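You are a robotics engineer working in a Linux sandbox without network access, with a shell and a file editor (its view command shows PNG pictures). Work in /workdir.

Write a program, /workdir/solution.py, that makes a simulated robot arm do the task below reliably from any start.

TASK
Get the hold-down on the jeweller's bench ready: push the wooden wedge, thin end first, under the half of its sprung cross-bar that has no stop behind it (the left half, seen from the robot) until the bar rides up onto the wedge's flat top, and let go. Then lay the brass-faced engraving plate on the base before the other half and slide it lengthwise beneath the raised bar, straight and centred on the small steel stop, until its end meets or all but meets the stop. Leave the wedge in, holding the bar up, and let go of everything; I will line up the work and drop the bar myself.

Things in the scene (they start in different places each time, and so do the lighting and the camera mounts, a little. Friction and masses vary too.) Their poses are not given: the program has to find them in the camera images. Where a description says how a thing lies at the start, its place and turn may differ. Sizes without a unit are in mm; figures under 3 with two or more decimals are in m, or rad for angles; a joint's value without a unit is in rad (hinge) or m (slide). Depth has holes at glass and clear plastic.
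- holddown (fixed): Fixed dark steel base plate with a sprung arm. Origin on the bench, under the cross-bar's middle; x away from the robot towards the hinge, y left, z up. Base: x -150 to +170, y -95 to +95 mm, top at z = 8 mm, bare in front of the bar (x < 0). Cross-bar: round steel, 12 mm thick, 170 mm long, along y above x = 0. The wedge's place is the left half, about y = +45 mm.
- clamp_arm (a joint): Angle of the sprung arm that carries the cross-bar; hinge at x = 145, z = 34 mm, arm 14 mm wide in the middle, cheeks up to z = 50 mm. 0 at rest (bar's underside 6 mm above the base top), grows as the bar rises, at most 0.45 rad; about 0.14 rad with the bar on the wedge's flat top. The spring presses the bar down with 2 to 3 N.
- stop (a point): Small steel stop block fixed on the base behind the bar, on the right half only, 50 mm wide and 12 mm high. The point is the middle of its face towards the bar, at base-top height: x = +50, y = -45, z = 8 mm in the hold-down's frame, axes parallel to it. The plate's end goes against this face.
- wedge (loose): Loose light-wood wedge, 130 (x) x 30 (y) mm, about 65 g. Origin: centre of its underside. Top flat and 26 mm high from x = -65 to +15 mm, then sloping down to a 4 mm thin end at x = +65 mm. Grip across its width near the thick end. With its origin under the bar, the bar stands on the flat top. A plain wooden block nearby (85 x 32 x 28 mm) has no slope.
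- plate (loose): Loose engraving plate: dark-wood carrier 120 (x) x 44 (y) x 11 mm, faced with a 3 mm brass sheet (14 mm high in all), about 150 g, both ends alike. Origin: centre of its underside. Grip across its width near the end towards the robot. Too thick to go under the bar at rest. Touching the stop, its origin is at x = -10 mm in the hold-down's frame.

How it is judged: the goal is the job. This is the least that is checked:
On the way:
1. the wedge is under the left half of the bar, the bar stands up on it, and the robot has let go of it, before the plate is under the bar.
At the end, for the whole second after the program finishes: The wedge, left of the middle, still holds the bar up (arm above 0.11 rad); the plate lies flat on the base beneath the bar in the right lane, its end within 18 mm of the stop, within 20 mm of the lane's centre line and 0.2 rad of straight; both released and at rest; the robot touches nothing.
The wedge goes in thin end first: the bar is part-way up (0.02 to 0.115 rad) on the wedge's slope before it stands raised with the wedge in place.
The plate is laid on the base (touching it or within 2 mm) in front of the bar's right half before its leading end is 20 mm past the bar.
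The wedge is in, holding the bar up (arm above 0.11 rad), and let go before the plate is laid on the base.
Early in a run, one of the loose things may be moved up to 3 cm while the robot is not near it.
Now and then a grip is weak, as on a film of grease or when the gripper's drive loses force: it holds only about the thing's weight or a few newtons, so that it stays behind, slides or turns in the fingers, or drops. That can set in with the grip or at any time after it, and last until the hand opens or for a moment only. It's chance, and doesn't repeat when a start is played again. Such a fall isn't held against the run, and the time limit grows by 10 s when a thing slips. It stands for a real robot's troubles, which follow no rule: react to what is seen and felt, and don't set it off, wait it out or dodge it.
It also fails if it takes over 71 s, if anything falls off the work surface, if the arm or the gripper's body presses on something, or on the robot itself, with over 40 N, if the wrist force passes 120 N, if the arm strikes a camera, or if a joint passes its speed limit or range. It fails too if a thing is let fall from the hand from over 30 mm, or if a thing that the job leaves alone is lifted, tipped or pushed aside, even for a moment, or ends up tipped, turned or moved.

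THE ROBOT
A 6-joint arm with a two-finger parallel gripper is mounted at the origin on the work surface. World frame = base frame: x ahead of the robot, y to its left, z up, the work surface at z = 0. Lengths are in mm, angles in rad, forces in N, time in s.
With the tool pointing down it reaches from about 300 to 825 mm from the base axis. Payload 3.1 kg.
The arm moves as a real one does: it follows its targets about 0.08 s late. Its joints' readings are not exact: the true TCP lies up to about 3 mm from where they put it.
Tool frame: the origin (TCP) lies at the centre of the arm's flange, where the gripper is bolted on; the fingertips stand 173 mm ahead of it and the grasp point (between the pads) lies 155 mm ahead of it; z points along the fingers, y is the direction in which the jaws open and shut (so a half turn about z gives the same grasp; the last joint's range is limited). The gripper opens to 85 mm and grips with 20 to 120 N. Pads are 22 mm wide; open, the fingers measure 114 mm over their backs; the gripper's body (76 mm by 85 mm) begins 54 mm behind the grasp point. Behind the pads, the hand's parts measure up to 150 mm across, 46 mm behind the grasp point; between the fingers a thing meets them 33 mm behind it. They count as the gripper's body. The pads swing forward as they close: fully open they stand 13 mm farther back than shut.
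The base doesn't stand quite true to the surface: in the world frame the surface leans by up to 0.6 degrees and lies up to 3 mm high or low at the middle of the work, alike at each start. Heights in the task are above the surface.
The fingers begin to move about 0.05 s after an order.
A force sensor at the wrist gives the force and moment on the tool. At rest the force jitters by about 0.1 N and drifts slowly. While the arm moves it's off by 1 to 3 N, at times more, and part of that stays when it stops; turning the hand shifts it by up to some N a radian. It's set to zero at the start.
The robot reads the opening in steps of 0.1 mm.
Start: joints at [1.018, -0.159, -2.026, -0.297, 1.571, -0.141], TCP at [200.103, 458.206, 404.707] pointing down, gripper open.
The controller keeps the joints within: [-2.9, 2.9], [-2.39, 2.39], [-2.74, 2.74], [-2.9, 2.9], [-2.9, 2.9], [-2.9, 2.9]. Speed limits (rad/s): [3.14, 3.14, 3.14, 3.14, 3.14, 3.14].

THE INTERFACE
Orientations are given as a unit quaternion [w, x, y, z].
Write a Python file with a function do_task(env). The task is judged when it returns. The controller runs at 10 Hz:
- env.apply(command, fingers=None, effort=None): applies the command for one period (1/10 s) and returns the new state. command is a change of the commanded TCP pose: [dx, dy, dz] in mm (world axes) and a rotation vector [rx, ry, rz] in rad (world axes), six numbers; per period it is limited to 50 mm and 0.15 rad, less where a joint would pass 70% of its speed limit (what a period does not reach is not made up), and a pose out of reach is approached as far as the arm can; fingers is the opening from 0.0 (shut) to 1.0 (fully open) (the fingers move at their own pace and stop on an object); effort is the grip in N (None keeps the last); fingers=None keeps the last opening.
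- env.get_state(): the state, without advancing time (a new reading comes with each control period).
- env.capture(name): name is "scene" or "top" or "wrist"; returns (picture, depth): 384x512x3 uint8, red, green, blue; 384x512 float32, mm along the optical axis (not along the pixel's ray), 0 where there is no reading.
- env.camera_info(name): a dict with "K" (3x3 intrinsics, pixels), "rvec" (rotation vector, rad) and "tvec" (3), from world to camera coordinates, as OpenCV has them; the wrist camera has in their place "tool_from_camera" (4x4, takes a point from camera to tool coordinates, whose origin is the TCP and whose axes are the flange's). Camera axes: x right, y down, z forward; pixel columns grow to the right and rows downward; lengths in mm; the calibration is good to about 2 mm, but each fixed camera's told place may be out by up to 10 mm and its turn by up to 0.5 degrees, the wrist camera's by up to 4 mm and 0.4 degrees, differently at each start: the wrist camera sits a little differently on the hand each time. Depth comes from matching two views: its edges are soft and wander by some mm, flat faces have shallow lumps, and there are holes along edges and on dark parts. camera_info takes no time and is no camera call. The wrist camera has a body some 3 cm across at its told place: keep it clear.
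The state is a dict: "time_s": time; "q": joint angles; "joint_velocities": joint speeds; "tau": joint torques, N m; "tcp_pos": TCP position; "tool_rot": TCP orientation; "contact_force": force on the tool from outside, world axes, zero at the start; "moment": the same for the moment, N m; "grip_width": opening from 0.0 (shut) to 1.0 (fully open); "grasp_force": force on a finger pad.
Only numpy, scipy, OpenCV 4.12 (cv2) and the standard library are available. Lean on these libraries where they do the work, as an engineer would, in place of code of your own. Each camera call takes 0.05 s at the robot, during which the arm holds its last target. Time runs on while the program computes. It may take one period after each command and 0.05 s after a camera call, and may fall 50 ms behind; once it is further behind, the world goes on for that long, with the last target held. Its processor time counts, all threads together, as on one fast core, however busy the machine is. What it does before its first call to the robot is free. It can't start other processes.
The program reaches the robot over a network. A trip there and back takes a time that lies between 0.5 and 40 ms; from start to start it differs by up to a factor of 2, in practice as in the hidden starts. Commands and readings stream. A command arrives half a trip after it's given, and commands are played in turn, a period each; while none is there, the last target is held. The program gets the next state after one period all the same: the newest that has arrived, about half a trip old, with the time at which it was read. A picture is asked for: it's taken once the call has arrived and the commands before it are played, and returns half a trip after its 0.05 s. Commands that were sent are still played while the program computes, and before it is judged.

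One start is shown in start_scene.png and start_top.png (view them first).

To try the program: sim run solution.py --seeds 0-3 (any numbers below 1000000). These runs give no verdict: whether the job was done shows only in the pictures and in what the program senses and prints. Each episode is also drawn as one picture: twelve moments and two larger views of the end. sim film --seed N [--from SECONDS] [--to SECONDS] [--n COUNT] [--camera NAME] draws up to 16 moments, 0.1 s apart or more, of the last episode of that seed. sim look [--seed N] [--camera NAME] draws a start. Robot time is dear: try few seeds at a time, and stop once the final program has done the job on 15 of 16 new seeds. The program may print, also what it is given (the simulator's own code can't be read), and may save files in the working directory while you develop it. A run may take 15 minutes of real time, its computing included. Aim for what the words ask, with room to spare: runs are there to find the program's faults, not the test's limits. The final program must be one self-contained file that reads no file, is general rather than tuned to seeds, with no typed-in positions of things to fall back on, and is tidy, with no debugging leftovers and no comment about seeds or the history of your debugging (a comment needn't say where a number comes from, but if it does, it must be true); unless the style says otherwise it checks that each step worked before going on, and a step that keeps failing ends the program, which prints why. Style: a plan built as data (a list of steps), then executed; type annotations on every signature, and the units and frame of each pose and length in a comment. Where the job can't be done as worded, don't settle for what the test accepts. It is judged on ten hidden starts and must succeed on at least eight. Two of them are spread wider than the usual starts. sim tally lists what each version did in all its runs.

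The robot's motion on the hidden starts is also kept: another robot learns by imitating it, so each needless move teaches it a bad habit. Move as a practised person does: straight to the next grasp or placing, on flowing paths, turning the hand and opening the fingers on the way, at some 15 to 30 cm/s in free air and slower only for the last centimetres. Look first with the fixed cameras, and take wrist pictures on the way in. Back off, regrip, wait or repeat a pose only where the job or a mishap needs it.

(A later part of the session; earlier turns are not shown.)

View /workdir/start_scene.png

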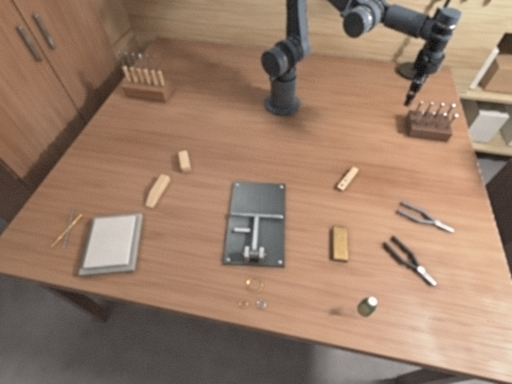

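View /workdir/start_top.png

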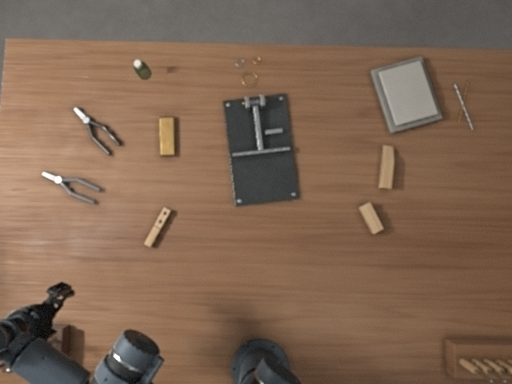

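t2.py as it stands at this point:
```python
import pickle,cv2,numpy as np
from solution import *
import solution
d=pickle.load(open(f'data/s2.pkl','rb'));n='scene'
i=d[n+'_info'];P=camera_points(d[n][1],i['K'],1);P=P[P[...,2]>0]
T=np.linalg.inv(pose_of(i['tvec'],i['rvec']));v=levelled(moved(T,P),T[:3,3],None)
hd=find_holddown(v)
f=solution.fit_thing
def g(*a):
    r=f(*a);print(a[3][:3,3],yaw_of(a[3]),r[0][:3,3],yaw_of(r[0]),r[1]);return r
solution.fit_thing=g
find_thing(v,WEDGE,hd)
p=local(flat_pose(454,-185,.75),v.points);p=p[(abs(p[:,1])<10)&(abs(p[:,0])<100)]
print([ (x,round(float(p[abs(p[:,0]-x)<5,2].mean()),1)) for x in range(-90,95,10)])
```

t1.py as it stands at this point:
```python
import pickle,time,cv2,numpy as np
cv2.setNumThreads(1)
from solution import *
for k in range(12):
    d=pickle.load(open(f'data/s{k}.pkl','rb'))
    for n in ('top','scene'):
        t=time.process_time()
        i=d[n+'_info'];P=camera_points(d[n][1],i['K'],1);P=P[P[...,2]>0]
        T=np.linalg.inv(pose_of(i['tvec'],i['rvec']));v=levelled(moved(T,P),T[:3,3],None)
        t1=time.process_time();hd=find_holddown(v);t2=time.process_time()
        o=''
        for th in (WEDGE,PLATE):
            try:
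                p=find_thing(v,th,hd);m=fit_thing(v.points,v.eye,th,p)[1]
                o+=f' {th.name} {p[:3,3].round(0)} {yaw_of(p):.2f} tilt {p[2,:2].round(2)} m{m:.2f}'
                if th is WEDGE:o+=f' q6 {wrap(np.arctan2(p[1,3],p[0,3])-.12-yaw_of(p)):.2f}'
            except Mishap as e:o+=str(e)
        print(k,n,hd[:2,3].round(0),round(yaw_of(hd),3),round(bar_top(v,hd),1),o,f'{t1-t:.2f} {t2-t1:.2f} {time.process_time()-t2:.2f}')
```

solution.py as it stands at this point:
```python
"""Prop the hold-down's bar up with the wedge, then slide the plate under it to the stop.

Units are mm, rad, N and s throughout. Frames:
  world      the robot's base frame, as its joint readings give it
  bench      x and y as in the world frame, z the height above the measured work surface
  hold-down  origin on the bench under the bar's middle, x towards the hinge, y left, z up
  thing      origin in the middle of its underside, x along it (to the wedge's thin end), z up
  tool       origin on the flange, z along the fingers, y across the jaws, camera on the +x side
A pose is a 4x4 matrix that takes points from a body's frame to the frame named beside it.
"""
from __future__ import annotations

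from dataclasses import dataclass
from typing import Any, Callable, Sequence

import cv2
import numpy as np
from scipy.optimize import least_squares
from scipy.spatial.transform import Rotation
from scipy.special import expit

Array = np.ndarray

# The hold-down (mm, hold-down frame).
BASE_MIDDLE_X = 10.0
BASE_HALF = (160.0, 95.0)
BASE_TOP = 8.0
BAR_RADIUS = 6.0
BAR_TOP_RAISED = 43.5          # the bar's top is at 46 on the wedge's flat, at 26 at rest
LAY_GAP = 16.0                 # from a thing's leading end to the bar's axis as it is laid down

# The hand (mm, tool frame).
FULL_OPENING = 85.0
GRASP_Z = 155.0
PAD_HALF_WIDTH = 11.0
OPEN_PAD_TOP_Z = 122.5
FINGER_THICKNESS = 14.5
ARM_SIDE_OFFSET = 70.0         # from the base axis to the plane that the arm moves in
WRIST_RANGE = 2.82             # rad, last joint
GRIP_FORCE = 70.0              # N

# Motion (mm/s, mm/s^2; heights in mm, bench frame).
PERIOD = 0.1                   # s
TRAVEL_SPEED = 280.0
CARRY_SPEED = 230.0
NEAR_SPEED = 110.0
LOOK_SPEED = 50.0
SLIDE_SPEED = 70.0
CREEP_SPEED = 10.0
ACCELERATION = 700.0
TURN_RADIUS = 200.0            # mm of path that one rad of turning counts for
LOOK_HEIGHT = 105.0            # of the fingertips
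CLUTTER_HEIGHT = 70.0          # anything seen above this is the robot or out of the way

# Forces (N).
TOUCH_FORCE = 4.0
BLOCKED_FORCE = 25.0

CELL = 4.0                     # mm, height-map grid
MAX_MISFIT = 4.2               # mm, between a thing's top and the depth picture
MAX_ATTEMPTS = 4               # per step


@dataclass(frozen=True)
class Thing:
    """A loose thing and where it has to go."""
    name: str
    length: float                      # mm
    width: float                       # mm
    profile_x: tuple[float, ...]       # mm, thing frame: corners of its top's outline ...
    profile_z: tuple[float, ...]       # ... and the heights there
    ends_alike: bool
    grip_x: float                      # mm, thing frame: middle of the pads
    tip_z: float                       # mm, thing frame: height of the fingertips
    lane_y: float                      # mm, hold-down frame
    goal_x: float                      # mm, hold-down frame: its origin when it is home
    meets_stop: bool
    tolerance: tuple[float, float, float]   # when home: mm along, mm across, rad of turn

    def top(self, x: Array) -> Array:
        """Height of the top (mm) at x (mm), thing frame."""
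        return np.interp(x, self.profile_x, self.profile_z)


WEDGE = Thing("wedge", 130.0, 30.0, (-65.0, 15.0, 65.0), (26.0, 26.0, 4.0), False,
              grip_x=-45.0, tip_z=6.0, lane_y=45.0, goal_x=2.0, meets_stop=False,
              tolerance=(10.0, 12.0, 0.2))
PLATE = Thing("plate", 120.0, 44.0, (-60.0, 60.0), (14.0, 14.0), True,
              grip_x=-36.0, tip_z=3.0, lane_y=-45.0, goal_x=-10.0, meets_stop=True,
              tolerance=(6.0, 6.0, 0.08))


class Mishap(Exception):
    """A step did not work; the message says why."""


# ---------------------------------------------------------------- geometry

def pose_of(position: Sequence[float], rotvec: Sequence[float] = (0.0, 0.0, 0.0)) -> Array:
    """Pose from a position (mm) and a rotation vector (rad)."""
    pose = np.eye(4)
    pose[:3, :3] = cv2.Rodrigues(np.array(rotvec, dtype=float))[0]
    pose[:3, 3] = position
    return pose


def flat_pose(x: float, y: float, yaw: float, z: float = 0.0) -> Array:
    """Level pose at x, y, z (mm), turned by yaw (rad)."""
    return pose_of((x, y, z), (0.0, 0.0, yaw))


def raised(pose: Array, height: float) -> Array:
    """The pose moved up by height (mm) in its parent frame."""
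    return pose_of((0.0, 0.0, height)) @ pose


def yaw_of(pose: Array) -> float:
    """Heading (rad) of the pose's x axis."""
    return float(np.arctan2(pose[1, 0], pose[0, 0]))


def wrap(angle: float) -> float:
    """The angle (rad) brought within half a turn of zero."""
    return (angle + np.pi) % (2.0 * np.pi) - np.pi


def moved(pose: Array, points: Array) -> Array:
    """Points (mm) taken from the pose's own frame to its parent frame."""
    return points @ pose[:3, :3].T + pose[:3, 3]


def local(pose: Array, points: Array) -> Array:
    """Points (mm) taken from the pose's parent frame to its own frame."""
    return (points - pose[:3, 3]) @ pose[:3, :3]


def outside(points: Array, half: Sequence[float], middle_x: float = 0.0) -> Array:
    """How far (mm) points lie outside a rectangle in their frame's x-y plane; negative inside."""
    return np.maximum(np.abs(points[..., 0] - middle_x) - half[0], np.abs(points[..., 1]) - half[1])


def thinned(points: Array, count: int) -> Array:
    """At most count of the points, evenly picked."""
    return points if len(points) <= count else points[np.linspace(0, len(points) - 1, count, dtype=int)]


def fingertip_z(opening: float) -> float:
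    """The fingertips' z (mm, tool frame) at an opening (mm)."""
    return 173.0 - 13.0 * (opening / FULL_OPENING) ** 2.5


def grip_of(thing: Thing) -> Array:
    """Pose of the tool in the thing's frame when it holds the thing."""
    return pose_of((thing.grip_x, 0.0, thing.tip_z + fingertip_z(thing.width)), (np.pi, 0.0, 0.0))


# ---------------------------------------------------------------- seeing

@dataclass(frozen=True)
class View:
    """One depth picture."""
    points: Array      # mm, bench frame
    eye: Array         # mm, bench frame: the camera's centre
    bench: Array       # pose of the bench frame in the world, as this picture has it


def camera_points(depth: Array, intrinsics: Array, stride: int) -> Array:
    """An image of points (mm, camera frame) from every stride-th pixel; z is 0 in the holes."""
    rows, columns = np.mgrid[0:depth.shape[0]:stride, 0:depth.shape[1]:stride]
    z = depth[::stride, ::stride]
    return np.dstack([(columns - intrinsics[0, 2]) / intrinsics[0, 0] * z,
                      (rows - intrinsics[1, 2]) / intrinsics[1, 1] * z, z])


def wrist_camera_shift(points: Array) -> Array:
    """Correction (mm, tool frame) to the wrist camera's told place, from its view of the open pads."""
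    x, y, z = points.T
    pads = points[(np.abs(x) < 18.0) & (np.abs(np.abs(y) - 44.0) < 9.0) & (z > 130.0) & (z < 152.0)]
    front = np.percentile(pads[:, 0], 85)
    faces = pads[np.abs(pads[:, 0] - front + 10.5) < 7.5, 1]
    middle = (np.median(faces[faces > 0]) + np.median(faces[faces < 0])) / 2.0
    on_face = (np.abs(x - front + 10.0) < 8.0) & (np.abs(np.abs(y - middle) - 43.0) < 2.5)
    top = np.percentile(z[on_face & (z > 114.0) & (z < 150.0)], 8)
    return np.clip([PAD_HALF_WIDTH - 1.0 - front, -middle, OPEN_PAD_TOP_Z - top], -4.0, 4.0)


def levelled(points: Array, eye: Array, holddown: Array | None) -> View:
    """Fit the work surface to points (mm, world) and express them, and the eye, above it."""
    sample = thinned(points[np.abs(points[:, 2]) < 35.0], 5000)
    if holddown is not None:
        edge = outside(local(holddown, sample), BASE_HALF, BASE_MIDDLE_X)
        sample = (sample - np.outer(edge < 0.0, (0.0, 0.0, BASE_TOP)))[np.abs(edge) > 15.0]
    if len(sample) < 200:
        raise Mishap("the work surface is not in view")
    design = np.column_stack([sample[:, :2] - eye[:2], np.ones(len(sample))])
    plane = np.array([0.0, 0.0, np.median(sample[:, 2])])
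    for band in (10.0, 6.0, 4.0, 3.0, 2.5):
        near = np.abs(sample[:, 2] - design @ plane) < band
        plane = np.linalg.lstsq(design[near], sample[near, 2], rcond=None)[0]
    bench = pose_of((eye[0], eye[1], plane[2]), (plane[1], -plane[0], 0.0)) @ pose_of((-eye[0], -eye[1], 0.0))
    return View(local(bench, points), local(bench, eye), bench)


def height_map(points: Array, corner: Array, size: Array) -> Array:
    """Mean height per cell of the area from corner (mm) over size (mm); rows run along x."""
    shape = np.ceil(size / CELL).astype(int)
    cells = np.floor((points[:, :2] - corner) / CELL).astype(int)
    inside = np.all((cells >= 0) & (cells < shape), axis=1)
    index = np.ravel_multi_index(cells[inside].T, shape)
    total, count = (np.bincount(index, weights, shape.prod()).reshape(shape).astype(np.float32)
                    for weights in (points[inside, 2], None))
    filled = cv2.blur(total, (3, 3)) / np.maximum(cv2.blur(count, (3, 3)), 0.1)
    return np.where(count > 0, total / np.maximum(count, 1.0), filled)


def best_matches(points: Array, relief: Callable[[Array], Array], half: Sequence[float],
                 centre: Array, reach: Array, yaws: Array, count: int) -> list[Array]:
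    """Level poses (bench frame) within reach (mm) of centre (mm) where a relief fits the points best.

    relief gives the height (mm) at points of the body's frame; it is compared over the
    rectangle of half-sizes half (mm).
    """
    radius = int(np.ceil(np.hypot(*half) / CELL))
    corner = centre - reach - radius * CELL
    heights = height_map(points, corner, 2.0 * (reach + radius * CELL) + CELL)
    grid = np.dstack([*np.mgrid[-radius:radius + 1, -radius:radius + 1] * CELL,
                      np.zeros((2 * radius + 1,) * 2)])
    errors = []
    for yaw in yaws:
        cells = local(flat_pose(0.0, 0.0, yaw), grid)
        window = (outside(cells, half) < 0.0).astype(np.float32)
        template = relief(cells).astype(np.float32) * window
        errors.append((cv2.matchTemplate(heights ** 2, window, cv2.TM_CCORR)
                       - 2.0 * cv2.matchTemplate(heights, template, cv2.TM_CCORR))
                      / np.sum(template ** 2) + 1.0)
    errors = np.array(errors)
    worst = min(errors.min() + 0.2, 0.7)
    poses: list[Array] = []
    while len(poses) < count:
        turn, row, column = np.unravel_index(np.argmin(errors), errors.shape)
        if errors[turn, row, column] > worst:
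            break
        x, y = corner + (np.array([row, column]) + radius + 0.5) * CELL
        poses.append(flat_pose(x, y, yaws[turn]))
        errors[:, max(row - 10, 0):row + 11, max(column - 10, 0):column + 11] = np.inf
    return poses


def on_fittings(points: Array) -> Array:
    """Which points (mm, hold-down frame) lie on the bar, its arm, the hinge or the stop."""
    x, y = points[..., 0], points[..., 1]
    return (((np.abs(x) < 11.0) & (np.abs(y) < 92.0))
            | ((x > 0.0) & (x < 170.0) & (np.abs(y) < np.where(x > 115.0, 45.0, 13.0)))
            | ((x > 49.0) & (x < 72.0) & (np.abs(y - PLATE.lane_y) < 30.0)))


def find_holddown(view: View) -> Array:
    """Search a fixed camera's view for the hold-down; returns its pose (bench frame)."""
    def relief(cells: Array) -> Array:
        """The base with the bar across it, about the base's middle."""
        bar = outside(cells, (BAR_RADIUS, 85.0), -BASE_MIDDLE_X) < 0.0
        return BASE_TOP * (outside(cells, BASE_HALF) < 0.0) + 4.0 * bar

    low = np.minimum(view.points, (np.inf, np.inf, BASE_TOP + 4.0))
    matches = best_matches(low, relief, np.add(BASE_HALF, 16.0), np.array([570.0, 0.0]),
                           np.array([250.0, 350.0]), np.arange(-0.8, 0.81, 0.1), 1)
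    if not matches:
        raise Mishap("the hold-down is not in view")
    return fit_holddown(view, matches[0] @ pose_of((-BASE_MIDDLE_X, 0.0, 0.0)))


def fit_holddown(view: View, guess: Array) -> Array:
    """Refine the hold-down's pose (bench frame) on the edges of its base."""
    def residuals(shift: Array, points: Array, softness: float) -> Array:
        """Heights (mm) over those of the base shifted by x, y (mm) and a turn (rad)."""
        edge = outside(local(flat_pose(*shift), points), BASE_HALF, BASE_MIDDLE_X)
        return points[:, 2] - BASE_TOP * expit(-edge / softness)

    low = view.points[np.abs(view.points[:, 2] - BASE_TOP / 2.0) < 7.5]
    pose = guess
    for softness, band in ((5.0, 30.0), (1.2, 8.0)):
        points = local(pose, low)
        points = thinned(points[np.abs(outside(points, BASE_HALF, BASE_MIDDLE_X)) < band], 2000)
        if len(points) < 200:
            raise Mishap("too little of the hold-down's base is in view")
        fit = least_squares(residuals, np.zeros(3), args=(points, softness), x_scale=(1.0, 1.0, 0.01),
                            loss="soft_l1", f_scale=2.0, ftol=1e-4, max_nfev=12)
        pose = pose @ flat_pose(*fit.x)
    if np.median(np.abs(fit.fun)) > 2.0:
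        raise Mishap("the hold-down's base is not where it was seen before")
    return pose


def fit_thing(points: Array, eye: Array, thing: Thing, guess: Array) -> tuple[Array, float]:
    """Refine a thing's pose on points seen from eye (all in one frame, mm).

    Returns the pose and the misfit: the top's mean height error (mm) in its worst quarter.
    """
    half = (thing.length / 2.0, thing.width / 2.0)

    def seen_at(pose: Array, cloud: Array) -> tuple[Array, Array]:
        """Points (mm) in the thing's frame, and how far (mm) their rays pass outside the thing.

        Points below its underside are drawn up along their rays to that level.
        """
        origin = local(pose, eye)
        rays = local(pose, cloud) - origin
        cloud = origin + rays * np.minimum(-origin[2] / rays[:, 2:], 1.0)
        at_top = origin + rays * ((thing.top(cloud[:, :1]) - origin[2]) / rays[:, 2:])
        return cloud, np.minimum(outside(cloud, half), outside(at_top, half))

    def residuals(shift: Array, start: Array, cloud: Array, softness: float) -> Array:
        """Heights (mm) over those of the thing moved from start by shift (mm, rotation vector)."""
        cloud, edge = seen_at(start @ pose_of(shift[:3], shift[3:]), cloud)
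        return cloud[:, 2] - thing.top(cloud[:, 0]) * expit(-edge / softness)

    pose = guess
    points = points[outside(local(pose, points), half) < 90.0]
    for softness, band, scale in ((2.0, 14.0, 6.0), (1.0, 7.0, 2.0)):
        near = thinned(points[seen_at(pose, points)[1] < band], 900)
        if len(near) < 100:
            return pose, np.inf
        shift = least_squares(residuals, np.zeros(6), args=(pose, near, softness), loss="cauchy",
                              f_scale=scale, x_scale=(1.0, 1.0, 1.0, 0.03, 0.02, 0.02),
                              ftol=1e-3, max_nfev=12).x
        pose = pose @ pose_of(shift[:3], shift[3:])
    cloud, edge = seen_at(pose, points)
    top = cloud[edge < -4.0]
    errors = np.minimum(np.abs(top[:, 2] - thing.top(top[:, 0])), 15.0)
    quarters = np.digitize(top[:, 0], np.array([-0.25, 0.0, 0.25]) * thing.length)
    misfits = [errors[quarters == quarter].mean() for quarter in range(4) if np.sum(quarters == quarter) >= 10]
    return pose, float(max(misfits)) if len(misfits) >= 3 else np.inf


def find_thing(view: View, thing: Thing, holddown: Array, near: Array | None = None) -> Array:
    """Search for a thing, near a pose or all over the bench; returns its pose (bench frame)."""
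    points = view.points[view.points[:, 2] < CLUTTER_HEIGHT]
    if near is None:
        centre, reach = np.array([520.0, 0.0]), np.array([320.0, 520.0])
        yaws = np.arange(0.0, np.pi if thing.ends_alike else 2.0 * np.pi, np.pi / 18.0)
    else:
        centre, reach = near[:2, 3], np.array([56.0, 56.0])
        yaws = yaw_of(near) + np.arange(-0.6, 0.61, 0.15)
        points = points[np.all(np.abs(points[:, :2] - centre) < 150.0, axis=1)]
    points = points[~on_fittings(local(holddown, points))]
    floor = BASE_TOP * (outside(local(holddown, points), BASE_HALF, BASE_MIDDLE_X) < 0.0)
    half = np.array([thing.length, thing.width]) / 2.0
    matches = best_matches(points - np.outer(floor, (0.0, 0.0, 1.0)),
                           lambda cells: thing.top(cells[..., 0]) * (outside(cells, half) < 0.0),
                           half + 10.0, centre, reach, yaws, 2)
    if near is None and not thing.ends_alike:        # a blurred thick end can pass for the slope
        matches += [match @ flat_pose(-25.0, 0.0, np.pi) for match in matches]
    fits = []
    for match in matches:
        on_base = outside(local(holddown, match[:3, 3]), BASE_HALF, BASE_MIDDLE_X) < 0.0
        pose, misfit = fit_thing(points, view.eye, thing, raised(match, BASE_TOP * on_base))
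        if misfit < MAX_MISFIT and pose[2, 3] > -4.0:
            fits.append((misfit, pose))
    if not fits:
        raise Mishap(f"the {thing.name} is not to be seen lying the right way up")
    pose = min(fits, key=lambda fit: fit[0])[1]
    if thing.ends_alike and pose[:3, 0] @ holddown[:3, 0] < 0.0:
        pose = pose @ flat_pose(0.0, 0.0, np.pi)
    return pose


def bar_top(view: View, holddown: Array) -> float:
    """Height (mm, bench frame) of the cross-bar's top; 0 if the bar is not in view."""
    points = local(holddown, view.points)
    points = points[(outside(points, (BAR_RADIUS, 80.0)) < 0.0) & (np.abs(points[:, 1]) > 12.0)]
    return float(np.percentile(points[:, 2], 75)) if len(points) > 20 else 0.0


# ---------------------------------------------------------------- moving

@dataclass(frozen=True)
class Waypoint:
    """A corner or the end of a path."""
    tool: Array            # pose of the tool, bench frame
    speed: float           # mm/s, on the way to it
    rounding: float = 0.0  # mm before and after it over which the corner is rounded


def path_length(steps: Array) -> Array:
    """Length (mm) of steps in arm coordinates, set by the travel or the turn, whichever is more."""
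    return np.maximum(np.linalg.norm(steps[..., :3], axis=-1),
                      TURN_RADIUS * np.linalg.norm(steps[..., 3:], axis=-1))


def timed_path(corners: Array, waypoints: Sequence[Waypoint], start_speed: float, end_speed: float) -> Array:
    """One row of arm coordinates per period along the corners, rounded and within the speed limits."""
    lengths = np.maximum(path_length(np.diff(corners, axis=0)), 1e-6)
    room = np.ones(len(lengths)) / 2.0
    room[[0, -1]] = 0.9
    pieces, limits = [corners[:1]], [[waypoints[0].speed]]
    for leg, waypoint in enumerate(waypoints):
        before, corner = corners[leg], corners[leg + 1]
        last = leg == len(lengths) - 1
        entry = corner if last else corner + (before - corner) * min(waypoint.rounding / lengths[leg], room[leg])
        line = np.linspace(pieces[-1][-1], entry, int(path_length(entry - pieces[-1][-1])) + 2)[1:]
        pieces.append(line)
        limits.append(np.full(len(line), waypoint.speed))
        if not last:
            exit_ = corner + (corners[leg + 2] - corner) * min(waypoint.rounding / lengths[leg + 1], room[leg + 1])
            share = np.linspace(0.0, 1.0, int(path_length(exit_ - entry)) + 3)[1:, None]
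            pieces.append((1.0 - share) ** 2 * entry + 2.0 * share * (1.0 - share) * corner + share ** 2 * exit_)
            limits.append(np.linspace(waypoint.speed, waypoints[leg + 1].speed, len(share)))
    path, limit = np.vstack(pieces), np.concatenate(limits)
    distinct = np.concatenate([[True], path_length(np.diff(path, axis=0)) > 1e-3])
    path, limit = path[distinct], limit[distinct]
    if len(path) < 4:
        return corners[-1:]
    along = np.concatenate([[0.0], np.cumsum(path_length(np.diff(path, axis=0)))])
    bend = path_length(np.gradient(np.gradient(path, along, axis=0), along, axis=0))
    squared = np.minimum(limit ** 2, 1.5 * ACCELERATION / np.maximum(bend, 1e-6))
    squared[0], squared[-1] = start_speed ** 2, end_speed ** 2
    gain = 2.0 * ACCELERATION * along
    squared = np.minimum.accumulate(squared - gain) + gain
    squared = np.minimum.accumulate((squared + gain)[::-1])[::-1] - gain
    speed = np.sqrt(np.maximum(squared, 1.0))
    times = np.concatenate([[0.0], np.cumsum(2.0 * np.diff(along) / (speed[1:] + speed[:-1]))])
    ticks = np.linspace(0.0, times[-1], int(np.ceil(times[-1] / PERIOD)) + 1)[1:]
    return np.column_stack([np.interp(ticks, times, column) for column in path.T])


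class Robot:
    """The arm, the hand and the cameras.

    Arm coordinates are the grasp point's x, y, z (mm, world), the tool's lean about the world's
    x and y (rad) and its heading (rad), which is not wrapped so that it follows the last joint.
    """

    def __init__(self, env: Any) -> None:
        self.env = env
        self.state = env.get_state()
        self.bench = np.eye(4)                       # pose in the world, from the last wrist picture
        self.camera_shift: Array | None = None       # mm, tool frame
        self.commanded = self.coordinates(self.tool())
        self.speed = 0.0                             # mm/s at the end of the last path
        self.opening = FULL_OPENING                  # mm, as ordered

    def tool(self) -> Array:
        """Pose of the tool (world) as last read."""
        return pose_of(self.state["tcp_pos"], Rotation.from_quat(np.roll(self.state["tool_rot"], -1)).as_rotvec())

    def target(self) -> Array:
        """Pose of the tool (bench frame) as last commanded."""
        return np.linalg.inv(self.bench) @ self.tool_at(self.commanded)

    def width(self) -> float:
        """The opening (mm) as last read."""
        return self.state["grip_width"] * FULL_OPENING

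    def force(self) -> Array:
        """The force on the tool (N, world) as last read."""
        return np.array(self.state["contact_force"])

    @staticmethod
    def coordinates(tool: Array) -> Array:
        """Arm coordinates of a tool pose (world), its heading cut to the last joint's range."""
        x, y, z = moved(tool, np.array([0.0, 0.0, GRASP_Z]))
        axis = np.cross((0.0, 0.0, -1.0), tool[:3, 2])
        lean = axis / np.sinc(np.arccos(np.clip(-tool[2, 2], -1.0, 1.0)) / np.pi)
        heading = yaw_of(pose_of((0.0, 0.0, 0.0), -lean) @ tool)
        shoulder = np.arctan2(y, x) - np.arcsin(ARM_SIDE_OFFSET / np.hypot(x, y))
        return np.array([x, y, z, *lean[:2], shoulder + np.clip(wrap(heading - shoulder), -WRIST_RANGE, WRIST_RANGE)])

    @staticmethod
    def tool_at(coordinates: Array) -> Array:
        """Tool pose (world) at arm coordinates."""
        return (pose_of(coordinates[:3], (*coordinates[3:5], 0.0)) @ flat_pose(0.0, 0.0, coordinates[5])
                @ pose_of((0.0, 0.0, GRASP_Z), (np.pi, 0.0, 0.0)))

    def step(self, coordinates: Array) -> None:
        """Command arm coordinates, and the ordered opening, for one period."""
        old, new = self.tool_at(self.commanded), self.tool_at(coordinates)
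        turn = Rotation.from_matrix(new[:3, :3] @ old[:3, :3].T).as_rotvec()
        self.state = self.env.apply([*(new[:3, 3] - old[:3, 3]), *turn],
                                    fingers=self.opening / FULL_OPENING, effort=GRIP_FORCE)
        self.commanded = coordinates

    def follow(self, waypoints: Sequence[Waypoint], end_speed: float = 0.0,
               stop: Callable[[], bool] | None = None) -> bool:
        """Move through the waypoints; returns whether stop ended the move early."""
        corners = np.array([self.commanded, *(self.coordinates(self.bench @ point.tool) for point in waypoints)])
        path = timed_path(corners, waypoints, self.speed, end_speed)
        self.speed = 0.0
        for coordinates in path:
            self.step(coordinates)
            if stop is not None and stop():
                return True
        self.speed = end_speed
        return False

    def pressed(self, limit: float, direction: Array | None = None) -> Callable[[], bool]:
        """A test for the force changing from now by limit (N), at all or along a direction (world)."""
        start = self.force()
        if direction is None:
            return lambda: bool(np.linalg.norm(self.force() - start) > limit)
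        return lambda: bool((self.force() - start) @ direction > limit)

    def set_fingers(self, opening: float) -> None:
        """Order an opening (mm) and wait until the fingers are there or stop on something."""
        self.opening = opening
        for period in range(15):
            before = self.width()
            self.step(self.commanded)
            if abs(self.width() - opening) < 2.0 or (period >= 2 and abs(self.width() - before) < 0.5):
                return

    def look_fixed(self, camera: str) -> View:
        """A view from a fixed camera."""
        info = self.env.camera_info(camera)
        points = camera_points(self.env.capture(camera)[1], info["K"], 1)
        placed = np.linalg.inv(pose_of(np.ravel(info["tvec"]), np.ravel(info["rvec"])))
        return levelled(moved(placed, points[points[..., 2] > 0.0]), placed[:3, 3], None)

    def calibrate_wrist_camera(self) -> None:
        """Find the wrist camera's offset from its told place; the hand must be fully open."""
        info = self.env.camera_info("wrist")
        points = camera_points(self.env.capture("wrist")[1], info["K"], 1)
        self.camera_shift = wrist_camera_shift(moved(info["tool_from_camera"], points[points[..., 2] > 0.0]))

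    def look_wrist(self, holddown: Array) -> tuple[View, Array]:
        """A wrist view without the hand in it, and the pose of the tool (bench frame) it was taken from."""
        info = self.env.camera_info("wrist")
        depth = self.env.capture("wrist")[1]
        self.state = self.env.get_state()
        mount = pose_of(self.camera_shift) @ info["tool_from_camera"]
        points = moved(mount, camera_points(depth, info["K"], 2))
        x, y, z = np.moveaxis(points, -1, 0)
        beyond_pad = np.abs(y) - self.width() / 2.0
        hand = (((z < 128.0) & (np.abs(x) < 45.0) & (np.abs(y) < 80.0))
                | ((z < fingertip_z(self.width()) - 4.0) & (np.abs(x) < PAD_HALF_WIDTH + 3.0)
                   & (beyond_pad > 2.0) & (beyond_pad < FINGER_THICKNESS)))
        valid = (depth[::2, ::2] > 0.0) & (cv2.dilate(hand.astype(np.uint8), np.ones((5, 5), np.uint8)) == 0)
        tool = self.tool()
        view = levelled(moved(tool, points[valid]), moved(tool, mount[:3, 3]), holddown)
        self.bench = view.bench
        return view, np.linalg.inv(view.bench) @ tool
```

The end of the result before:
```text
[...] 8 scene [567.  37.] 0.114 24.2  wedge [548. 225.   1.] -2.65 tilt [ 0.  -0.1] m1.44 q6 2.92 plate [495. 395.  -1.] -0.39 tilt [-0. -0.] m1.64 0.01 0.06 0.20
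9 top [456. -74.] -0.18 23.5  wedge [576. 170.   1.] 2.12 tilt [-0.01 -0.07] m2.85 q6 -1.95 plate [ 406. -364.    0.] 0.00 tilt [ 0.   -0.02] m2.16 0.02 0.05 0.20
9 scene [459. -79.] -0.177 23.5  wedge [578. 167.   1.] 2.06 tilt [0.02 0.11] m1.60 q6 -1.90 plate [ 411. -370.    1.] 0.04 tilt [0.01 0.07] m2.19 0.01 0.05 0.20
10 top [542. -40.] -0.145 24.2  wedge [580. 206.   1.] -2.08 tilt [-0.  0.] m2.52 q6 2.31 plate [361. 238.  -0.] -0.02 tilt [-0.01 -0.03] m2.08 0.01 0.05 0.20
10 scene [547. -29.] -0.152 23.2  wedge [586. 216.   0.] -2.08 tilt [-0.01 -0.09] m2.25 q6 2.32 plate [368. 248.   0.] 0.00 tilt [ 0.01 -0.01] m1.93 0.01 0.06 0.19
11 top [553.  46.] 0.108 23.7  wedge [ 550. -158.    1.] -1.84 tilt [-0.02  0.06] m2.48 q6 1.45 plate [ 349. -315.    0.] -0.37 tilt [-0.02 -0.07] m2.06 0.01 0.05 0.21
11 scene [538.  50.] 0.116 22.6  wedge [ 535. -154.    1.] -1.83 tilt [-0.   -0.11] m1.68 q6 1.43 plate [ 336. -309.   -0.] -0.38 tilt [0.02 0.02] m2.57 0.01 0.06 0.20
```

```bash
cd /workdir; cat > t2.py <<'E'
import pickle,cv2,numpy as np
from solution import *
import solution
np.set_printoptions(precision=2,suppress=True,linewidth=200)
f=solution.fit_thing
def g(*a):
    r=f(*a);print(a[3][:3,3],round(yaw_of(a[3]),2),'->',r[0][:3,3],round(yaw_of(r[0]),2),r[0][2,:2],r[1]);return r
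solution.fit_thing=g
ims=[]
for k,n,c in ((3,'top',(586,336,1.24)),(1,'scene',(445,-338,2.36))):
    d=pickle.load(open(f'data/s{k}.pkl','rb'))
    i=d[n+'_info'];P=camera_points(d[n][1],i['K'],1);P=P[P[...,2]>0]
    T=np.linalg.inv(pose_of(i['tvec'],i['rvec']));v=levelled(moved(T,P),T[:3,3],None)
    hd=find_holddown(v)
    try:find_thing(v,WEDGE,hd)
    except Mishap as e:print(e)
    print('true');g(v.points,v.eye,WEDGE,flat_pose(*c))
    p=local(flat_pose(*c),v.points);p=p[(abs(p[:,1])<10)&(abs(p[:,0])<100)]
    print([ (x,round(float(p[abs(p[:,0]-x)<5,2].mean()),1)) for x in range(-90,95,10)])
    h=height_map(v.points,np.array(c[:2])-120,np.array([240,240.]))
    ims.append(cv2.resize(cv2.applyColorMap(np.clip(h*7+20,0,255).astype(np.uint8),cv2.COLORMAP_TURBO),None,fx=8,fy=8,interpolation=0))
cv2.imwrite('pics/a.png',np.hstack(ims))
E
python3 t2.py
```

View /workdir/pics/a.png

```text
[586. 334.   0.] 1.22 -> [585.82 335.8    1.21] 1.24 [-0.01  0.01] 2.320972262535332
[ 462. -322.    0.] -0.17 -> [ 458.81 -320.49   -2.55] -0.18 [ 0.11 -0.23] 5.961906741679209
[577.45 310.51   0.  ] -1.92 -> [588.68 346.    -1.57] -1.89 [0.37 0.02] 2.285875580945544
[ 437.38 -317.66    0.  ] 2.97 -> [ 452.65 -318.37   -3.52] 2.91 [0.07 0.17] 5.9066628866645114
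true
[586. 336.   0.] 1.24 -> [585.83 335.8    1.21] 1.24 [-0.01  0.01] 2.3314817340374696
[(-90, 1.8), (-80, 1.3), (-70, 4.4), (-60, 25.0), (-50, 26.5), (-40, 27.0), (-30, 26.6), (-20, 25.7), (-10, 25.2), (0, 26.0), (10, 25.4), (20, 22.3), (30, 18.1), (40, 15.1), (50, 9.5), (60, 5.1), (70, 0.7), (80, -0.4), (90, -0.3)]
[582. 270.   0.] -2.97 -> [577.16 268.84   1.78] -2.99 [-0.04 -0.09] 10.580247668600974
[ 614. -266.    0.] 3.14 -> [ 618.26 -266.45   -5.09] 3.05 [0.11 0.44] 4.4156235394833105
[606.62 274.34   0.  ] 0.17 -> [606.78 273.67   4.36] 0.15 [0.08 0.12] 9.255873862805384
[ 639. -266.    0.] -0.0 -> [ 577.68 -270.71   -9.74] 0.25 [ 0.31 -0.48] 5.682901076593916
the wedge is not to be seen lying the right way up
true
[ 445. -338.    0.] 2.36 -> [ 447.74 -338.84    0.14] 2.33 [0.01 0.2 ] 3.4739852691150737
[(-90, 1.1), (-80, 0.5), (-70, 7.6), (-60, 26.3), (-50, 27.0), (-40, 26.2), (-30, 27.2), (-20, 26.8), (-10, 25.7), (0, 25.7), (10, 25.7), (20, 22.4), (30, 20.6), (40, 16.1), (50, 10.7), (60, 6.3), (70, 1.6), (80, 2.2), (90, 1.2)]
```

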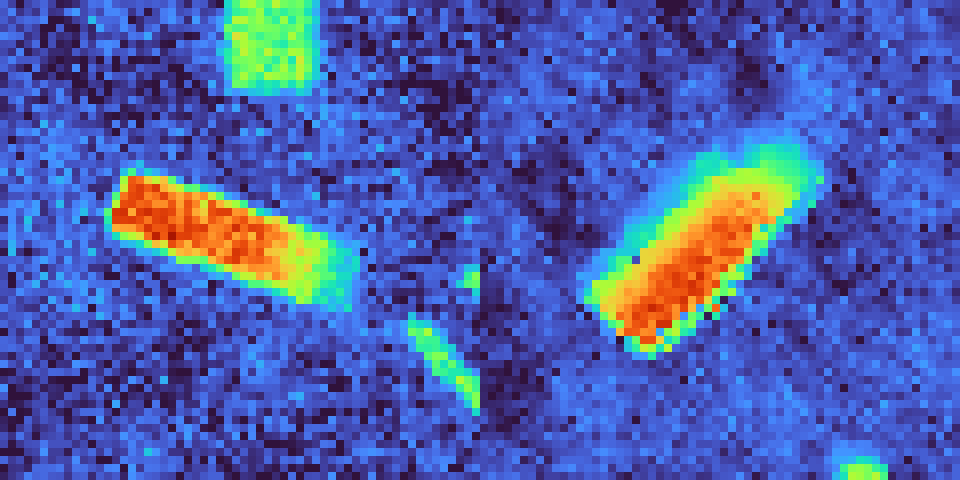

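```bash
cd /workdir; python3 - <<'E'
s=open('solution.py').read()
a=s.index("                           half + 10.0, centre");b=s.index("def bar_top")
s=s[:a]+'''                           half + 10.0, centre, reach, yaws, 5)
    for match in matches:
        on_base = outside(local(holddown, match[:3, 3]), BASE_HALF, BASE_MIDDLE_X) < 0.0
        guesses = [raised(match, BASE_TOP * on_base)]
        if near is None and not thing.ends_alike:        # a blurred thick end can pass for the slope
            guesses.append(guesses[0] @ flat_pose(-25.0, 0.0, np.pi))
        fits = [fit_thing(points, view.eye, thing, guess) for guess in guesses]
        fits = [(pose, misfit) for pose, misfit in fits
                if misfit < MAX_MISFIT and -5.0 < pose[2, 3] - abs(pose[2, 0]) * half[0] < 30.0]
        if fits:
            pose = min(fits, key=lambda fit: fit[1])[0]
            backwards = thing.ends_alike and pose[:3, 0] @ holddown[:3, 0] < 0.0
            return pose @ flat_pose(0.0, 0.0, np.pi * backwards)
    raise Mishap(f"the {thing.name} is not to be seen lying the right way up")


'''+s[b:]
s=s.replace("    worst = min(errors.min() + 0.2, 0.7)\n","").replace("> worst:","> 0.7:")
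# start pose, picture timing, hand mask
s=s.replace('''GRIP_FORCE = 70.0 ''','''START_TCP = (200.103, 458.206, 404.707)   # mm, world: the controller's first target, pointing down
GRIP_FORCE = 70.0 ''')
s=s.replace('''        self.commanded = self.coordinates(self.tool())
''','''        self.commanded = self.coordinates(flat_pose(*START_TCP[:2], yaw_of(self.tool()), START_TCP[2])
                                          @ pose_of((0.0, 0.0, 0.0), (np.pi, 0.0, 0.0)))
''')
s=s.replace('''        depth = self.env.capture("wrist")[1]
        self.state = self.env.get_state()
''','''        earlier, earlier_time = self.tool(), self.state["time_s"]
        depth = self.env.capture("wrist")[1]
        self.state = self.env.get_state()
        back = CAPTURE_TIME / max(self.state["time_s"] - earlier_time, CAPTURE_TIME)
        change = np.linalg.inv(self.tool()) @ earlier
        tool = self.tool() @ pose_of(back * change[:3, 3], back * Rotation.from_matrix(change[:3, :3]).as_rotvec())
''').replace("        tool = self.tool()\n","")
s=s.replace("PERIOD = 0.1                   # s\n","PERIOD = 0.1                   # s\nCAPTURE_TIME = 0.05            # s from the taking of a picture to the reading that comes with it\n")
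s=s.replace("& (beyond_pad > 2.0) & (beyond_pad < FINGER_THICKNESS)))","& (beyond_pad > np.where(z < 146.0, -2.0, 3.0)) & (beyond_pad < FINGER_THICKNESS)))")
s+='''

# ---------------------------------------------------------------- the job

@dataclass
class Job:
    """What is known so far. Poses are in the bench frame."""
    robot: Robot
    holddown: Array
    clutter: Array               # mm: points that stand above the bench
    poses: dict[str, Array]      # of the things, by name
    held: Array                  # pose of the held thing in the tool frame
    lifted: bool = False         # whether the held thing is off the ground


def resting(pose: Array) -> Array:
    """A thing's pose (bench frame) without its roll, and without a pitch too slight to be real."""
    pitch = -np.arcsin(pose[2, 0]) if abs(pose[2, 0]) > 0.04 else 0.0
    return flat_pose(pose[0, 3], pose[1, 3], yaw_of(pose), pose[2, 3]) @ pose_of((0.0, 0.0, 0.0), (0.0, pitch, 0.0))


def lane_pose(job: Job, thing: Thing, x: float) -> Array:
    """Pose (bench frame) of a thing on the base in its lane, its origin at x (mm, hold-down frame)."""
    return job.holddown @ pose_of((x, thing.lane_y, BASE_TOP))


def lay_pose(job: Job, thing: Thing) -> Array:
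    """Pose (bench frame) in which a thing is laid down in front of the bar."""
    return lane_pose(job, thing, -LAY_GAP - thing.length / 2.0)


def from_home(job: Job, thing: Thing) -> tuple[float, float, float]:
    """How far a thing is from its goal: along and across its lane (mm), and its turn (rad)."""
    offset = np.linalg.inv(lane_pose(job, thing, thing.goal_x)) @ job.poses[thing.name]
    return offset[0, 3], offset[1, 3], yaw_of(offset)


def in_lane(job: Job, thing: Thing) -> bool:
    """Whether a thing lies flat on the base, near enough to its lane to be slid home from there."""
    pose = job.poses[thing.name]
    along, across, turn = from_home(job, thing)
    return (abs(pose[2, 3] - BASE_TOP) < 3.5 and abs(pose[2, 0]) < 0.06
            and along < 30.0 and abs(across) < 25.0 and abs(turn) < 0.45)


def holding(job: Job, pose: Array) -> Array:
    """Pose of the tool (bench frame) that puts the held thing at pose (bench frame)."""
    return pose @ np.linalg.inv(job.held)


def dropped(job: Job, thing: Thing) -> bool:
    """Whether the fingers are no longer across the thing's width."""
    return abs(job.robot.width() - thing.width) > 6.0


def check_hold(job: Job, thing: Thing) -> View:
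    """Measure how the thing sits in the hand, and object if it has slipped; returns the wrist view."""
    if dropped(job, thing):
        raise Mishap(f"the {thing.name} has left the fingers")
    view, tool = job.robot.look_wrist(job.holddown)
    expected = tool @ np.linalg.inv(grip_of(thing))
    pose, misfit = fit_thing(view.points, view.eye, thing, expected)
    slip = np.linalg.inv(expected) @ pose
    pad_rise = -local(slip, np.array([thing.grip_x, 0.0, 0.0]))[2] * -1.0
    if misfit > MAX_MISFIT or abs(slip[2, 0]) > 0.07 or abs(slip[0, 3]) > 9.0 or not -2.5 < pad_rise < 5.0:
        raise Mishap(f"the {thing.name} has slipped in the fingers")
    pitch = -np.arcsin(slip[2, 0])
    job.held = (np.linalg.inv(grip_of(thing)) @ flat_pose(slip[0, 3], slip[1, 3], yaw_of(slip), slip[2, 3])
                @ pose_of((0.0, 0.0, 0.0), (0.0, pitch, 0.0)))
    return view


def carry_height(job: Job, thing: Thing, start: Array, end: Array) -> float:
    """Height (mm) for a thing's underside that clears what stands between two tool poses (bench frame)."""
    ends = [Robot.coordinates(start), Robot.coordinates(end)]
    tallest = BASE_TOP
    for share in np.linspace(0.0, 1.0, 15):
        points = local(Robot.tool_at(ends[0] + share * (ends[1] - ends[0])) @ job.held, job.clutter)
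        fingers = outside(points, (25.0, thing.width / 2.0 + 28.0), thing.grip_x) < 0.0
        heights = job.clutter[fingers | (outside(points, (thing.length / 2.0, thing.width / 2.0)) < 18.0), 2]
        if len(heights) >= 4:
            tallest = max(tallest, np.sort(heights)[-4])
    return max(tallest + 16.0, 36.0)


def note_clutter(job: Job, view: View, thing: Thing) -> None:
    """Keep the points of a fixed camera's view that a carried thing could run into."""
    points = view.points[(view.points[:, 2] > 12.0) & (view.points[:, 2] < CLUTTER_HEIGHT)]
    own = outside(local(job.poses[thing.name], points), (thing.length / 2.0, thing.width / 2.0)) < 12.0
    job.clutter = points[~own]


def locate(job: Job, thing: Thing) -> None:
    """Find a thing with the fixed cameras."""
    reason = Mishap()
    for camera in ("top", "scene"):
        try:
            view = job.robot.look_fixed(camera)
            job.holddown = find_holddown(view)
            job.poses[thing.name] = find_thing(view, thing, job.holddown)
            note_clutter(job, view, thing)
            return
        except Mishap as mishap:
            reason = mishap
    raise reason
'''
open('solution.py','w').write(s)
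E
OMP_NUM_THREADS=1 OPENBLAS_NUM_THREADS=1 python3 t1.py | cut -c1-190
```

```text
0 top [552.  67.] -0.199 24.4  wedge [620. 278.   0.] -0.90 tilt [-0.    0.14] m2.12 q6 1.20 plate [ 549. -198.   -0.] -0.13 tilt [ 0.02 -0.03] m2.26 0.02 0.05 0.15
0 scene [540.  70.] -0.198 23.3  wedge [607. 280.   0.] -0.90 tilt [-0.   -0.08] m1.75 q6 1.21 plate [ 539. -196.   -0.] -0.12 tilt [ 0.02 -0.01] m2.11 0.01 0.05 0.15
1 top [553.  48.] -0.165 24.2  wedge [ 440. -336.    1.] 2.38 tilt [-0.02  0.06] m2.53 q6 3.13 plate [417. 321.   0.] 0.03 tilt [0.   0.01] m2.68 0.01 0.05 0.15
1 scene [553.  49.] -0.166 22.3  wedge [ 448. -339.    0.] 2.33 tilt [0.01 0.2 ] m3.55 q6 -3.10 plate [417. 323.  -1.] 0.02 tilt [-0.    0.01] m1.71 0.01 0.05 0.21
2 top [572. -15.] -0.164 24.2  wedge [ 466. -193.   -0.] 0.75 tilt [-0.01 -0.05] m2.50 q6 -1.26 plate [575. 192.  -0.] -0.75 tilt [-0.02 -0.02] m2.26 0.01 0.05 0.15
2 scene [560.  -6.] -0.167 23.3  wedge [ 452. -184.    1.] 0.76 tilt [-0.01  0.04] m1.70 q6 -1.27 plate [564. 200.  -0.] -0.76 tilt [ 0.   -0.04] m1.58 0.01 0.05 0.14
3 top [509.  46.] 0.029 24.2  wedge [586. 336.   1.] 1.24 tilt [-0.01  0.01] m2.36 q6 -0.84 plate [452. 351.  -0.] -0.02 tilt [-0.01  0.03] m2.25 0.01 0.05 0.15
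3 scene [508.  54.] 0.037 22.4  wedge [584. 344.   1.] 1.22 tilt [0.  0.1] m2.31 q6 -0.81 plate [449. 360.   0.] 0.00 tilt [ 0.02 -0.02] m2.46 0.01 0.05 0.17
4 top [536. 141.] 0.177 24.3  wedge [315. 324.  -0.] 1.86 tilt [ 0.01 -0.05] m1.90 q6 -1.18 plate [549. 377.  -1.] -0.05 tilt [-0.01  0.01] m2.42 0.01 0.05 0.15
4 scene [547. 129.] 0.179 23.7  wedge [326. 312.   1.] 1.86 tilt [0.02 0.11] m1.82 q6 -1.22 plate [558. 365.   1.] -0.09 tilt [0.02 0.04] m1.90 0.01 0.05 0.14
5 top [536.  47.] -0.039 23.4  wedge [ 403. -216.    1.] -0.28 tilt [-0.01 -0.07] m1.95 q6 -0.33 plate [ 629. -182.    0.] 0.26 tilt [-0.   -0.05] m2.15 0.01 0.05 0.17
5 scene [544.  53.] -0.051 23.3  wedge [ 412. -209.    0.] -0.27 tilt [ 0.03 -0.07] m2.08 q6 -0.32 plate [ 638. -176.   -0.] 0.24 tilt [ 0. -0.] m1.79 0.01 0.05 0.17
6 top [576. 103.] -0.085 24.3  wedge [ 629. -297.    1.] -2.25 tilt [-0.01  0.07] m2.83 q6 1.69 plate [ 473. -322.   -0.] -0.41 tilt [ 0.01 -0.01] m2.14 0.01 0.05 0.15
6 scene [577. 101.] -0.084 23.2  wedge [ 636. -299.    0.] -2.24 tilt [ 0.   -0.02] m1.95 q6 1.69 plate [ 482. -327.   -0.] -0.39 tilt [ 0.   -0.04] m1.81 0.01 0.05 0.15
7 top [508.  47.] -0.093 24.1  wedge [460. 230.   1.] -0.72 tilt [0.   0.07] m2.57 q6 1.07 plate [539. 351.   0.] -0.13 tilt [ 0.   -0.01] m2.20 0.01 0.05 0.15
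7 scene [502.  57.] -0.115 23.2  wedge [454. 240.   0.] -0.72 tilt [-0.01 -0.08] m2.18 q6 1.09 plate [540. 360.  -1.] -0.12 tilt [0.01 0.01] m1.63 0.01 0.05 0.15
8 top [559.  32.] 0.111 24.3  wedge [540. 222.   1.] -2.62 tilt [ 0.01 -0.08] m2.28 q6 2.90 plate [487. 391.  -0.] -0.41 tilt [0.02 0.03] m2.31 0.01 0.05 0.14
8 scene [567.  37.] 0.114 24.2  wedge [548. 225.   1.] -2.65 tilt [ 0.  -0.1] m1.44 q6 2.92 plate [495. 395.  -1.] -0.39 tilt [-0. -0.] m1.64 0.01 0.04 0.14
9 top [456. -74.] -0.18 23.5  wedge [576. 170.   1.] 2.12 tilt [-0.01 -0.07] m2.85 q6 -1.95 plate [ 406. -364.    0.] 0.00 tilt [ 0.   -0.02] m2.16 0.01 0.05 0.15
9 scene [459. -79.] -0.177 23.5  wedge [578. 167.   1.] 2.06 tilt [0.02 0.11] m1.60 q6 -1.90 plate [ 411. -370.    1.] 0.04 tilt [0.01 0.07] m2.19 0.01 0.05 0.14
10 top [542. -40.] -0.145 24.2  wedge [580. 206.   1.] -2.08 tilt [-0.  0.] m2.52 q6 2.31 plate [361. 238.  -0.] -0.02 tilt [-0.01 -0.03] m2.08 0.01 0.05 0.16
10 scene [547. -29.] -0.152 23.2  wedge [586. 216.   0.] -2.08 tilt [-0.01 -0.09] m2.25 q6 2.32 plate [368. 248.   0.] 0.00 tilt [ 0.01 -0.01] m1.93 0.01 0.05 0.17
11 top [553.  46.] 0.108 23.7  wedge [ 550. -158.    1.] -1.84 tilt [-0.02  0.06] m2.48 q6 1.45 plate [ 349. -315.    0.] -0.37 tilt [-0.02 -0.07] m2.06 0.01 0.05 0.15
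11 scene [538.  50.] 0.116 22.6  wedge [ 535. -154.    1.] -1.83 tilt [-0.   -0.11] m1.68 q6 1.43 plate [ 336. -309.   -0.] -0.38 tilt [0.02 0.02] m2.57 0.01 0.05 0.14
```

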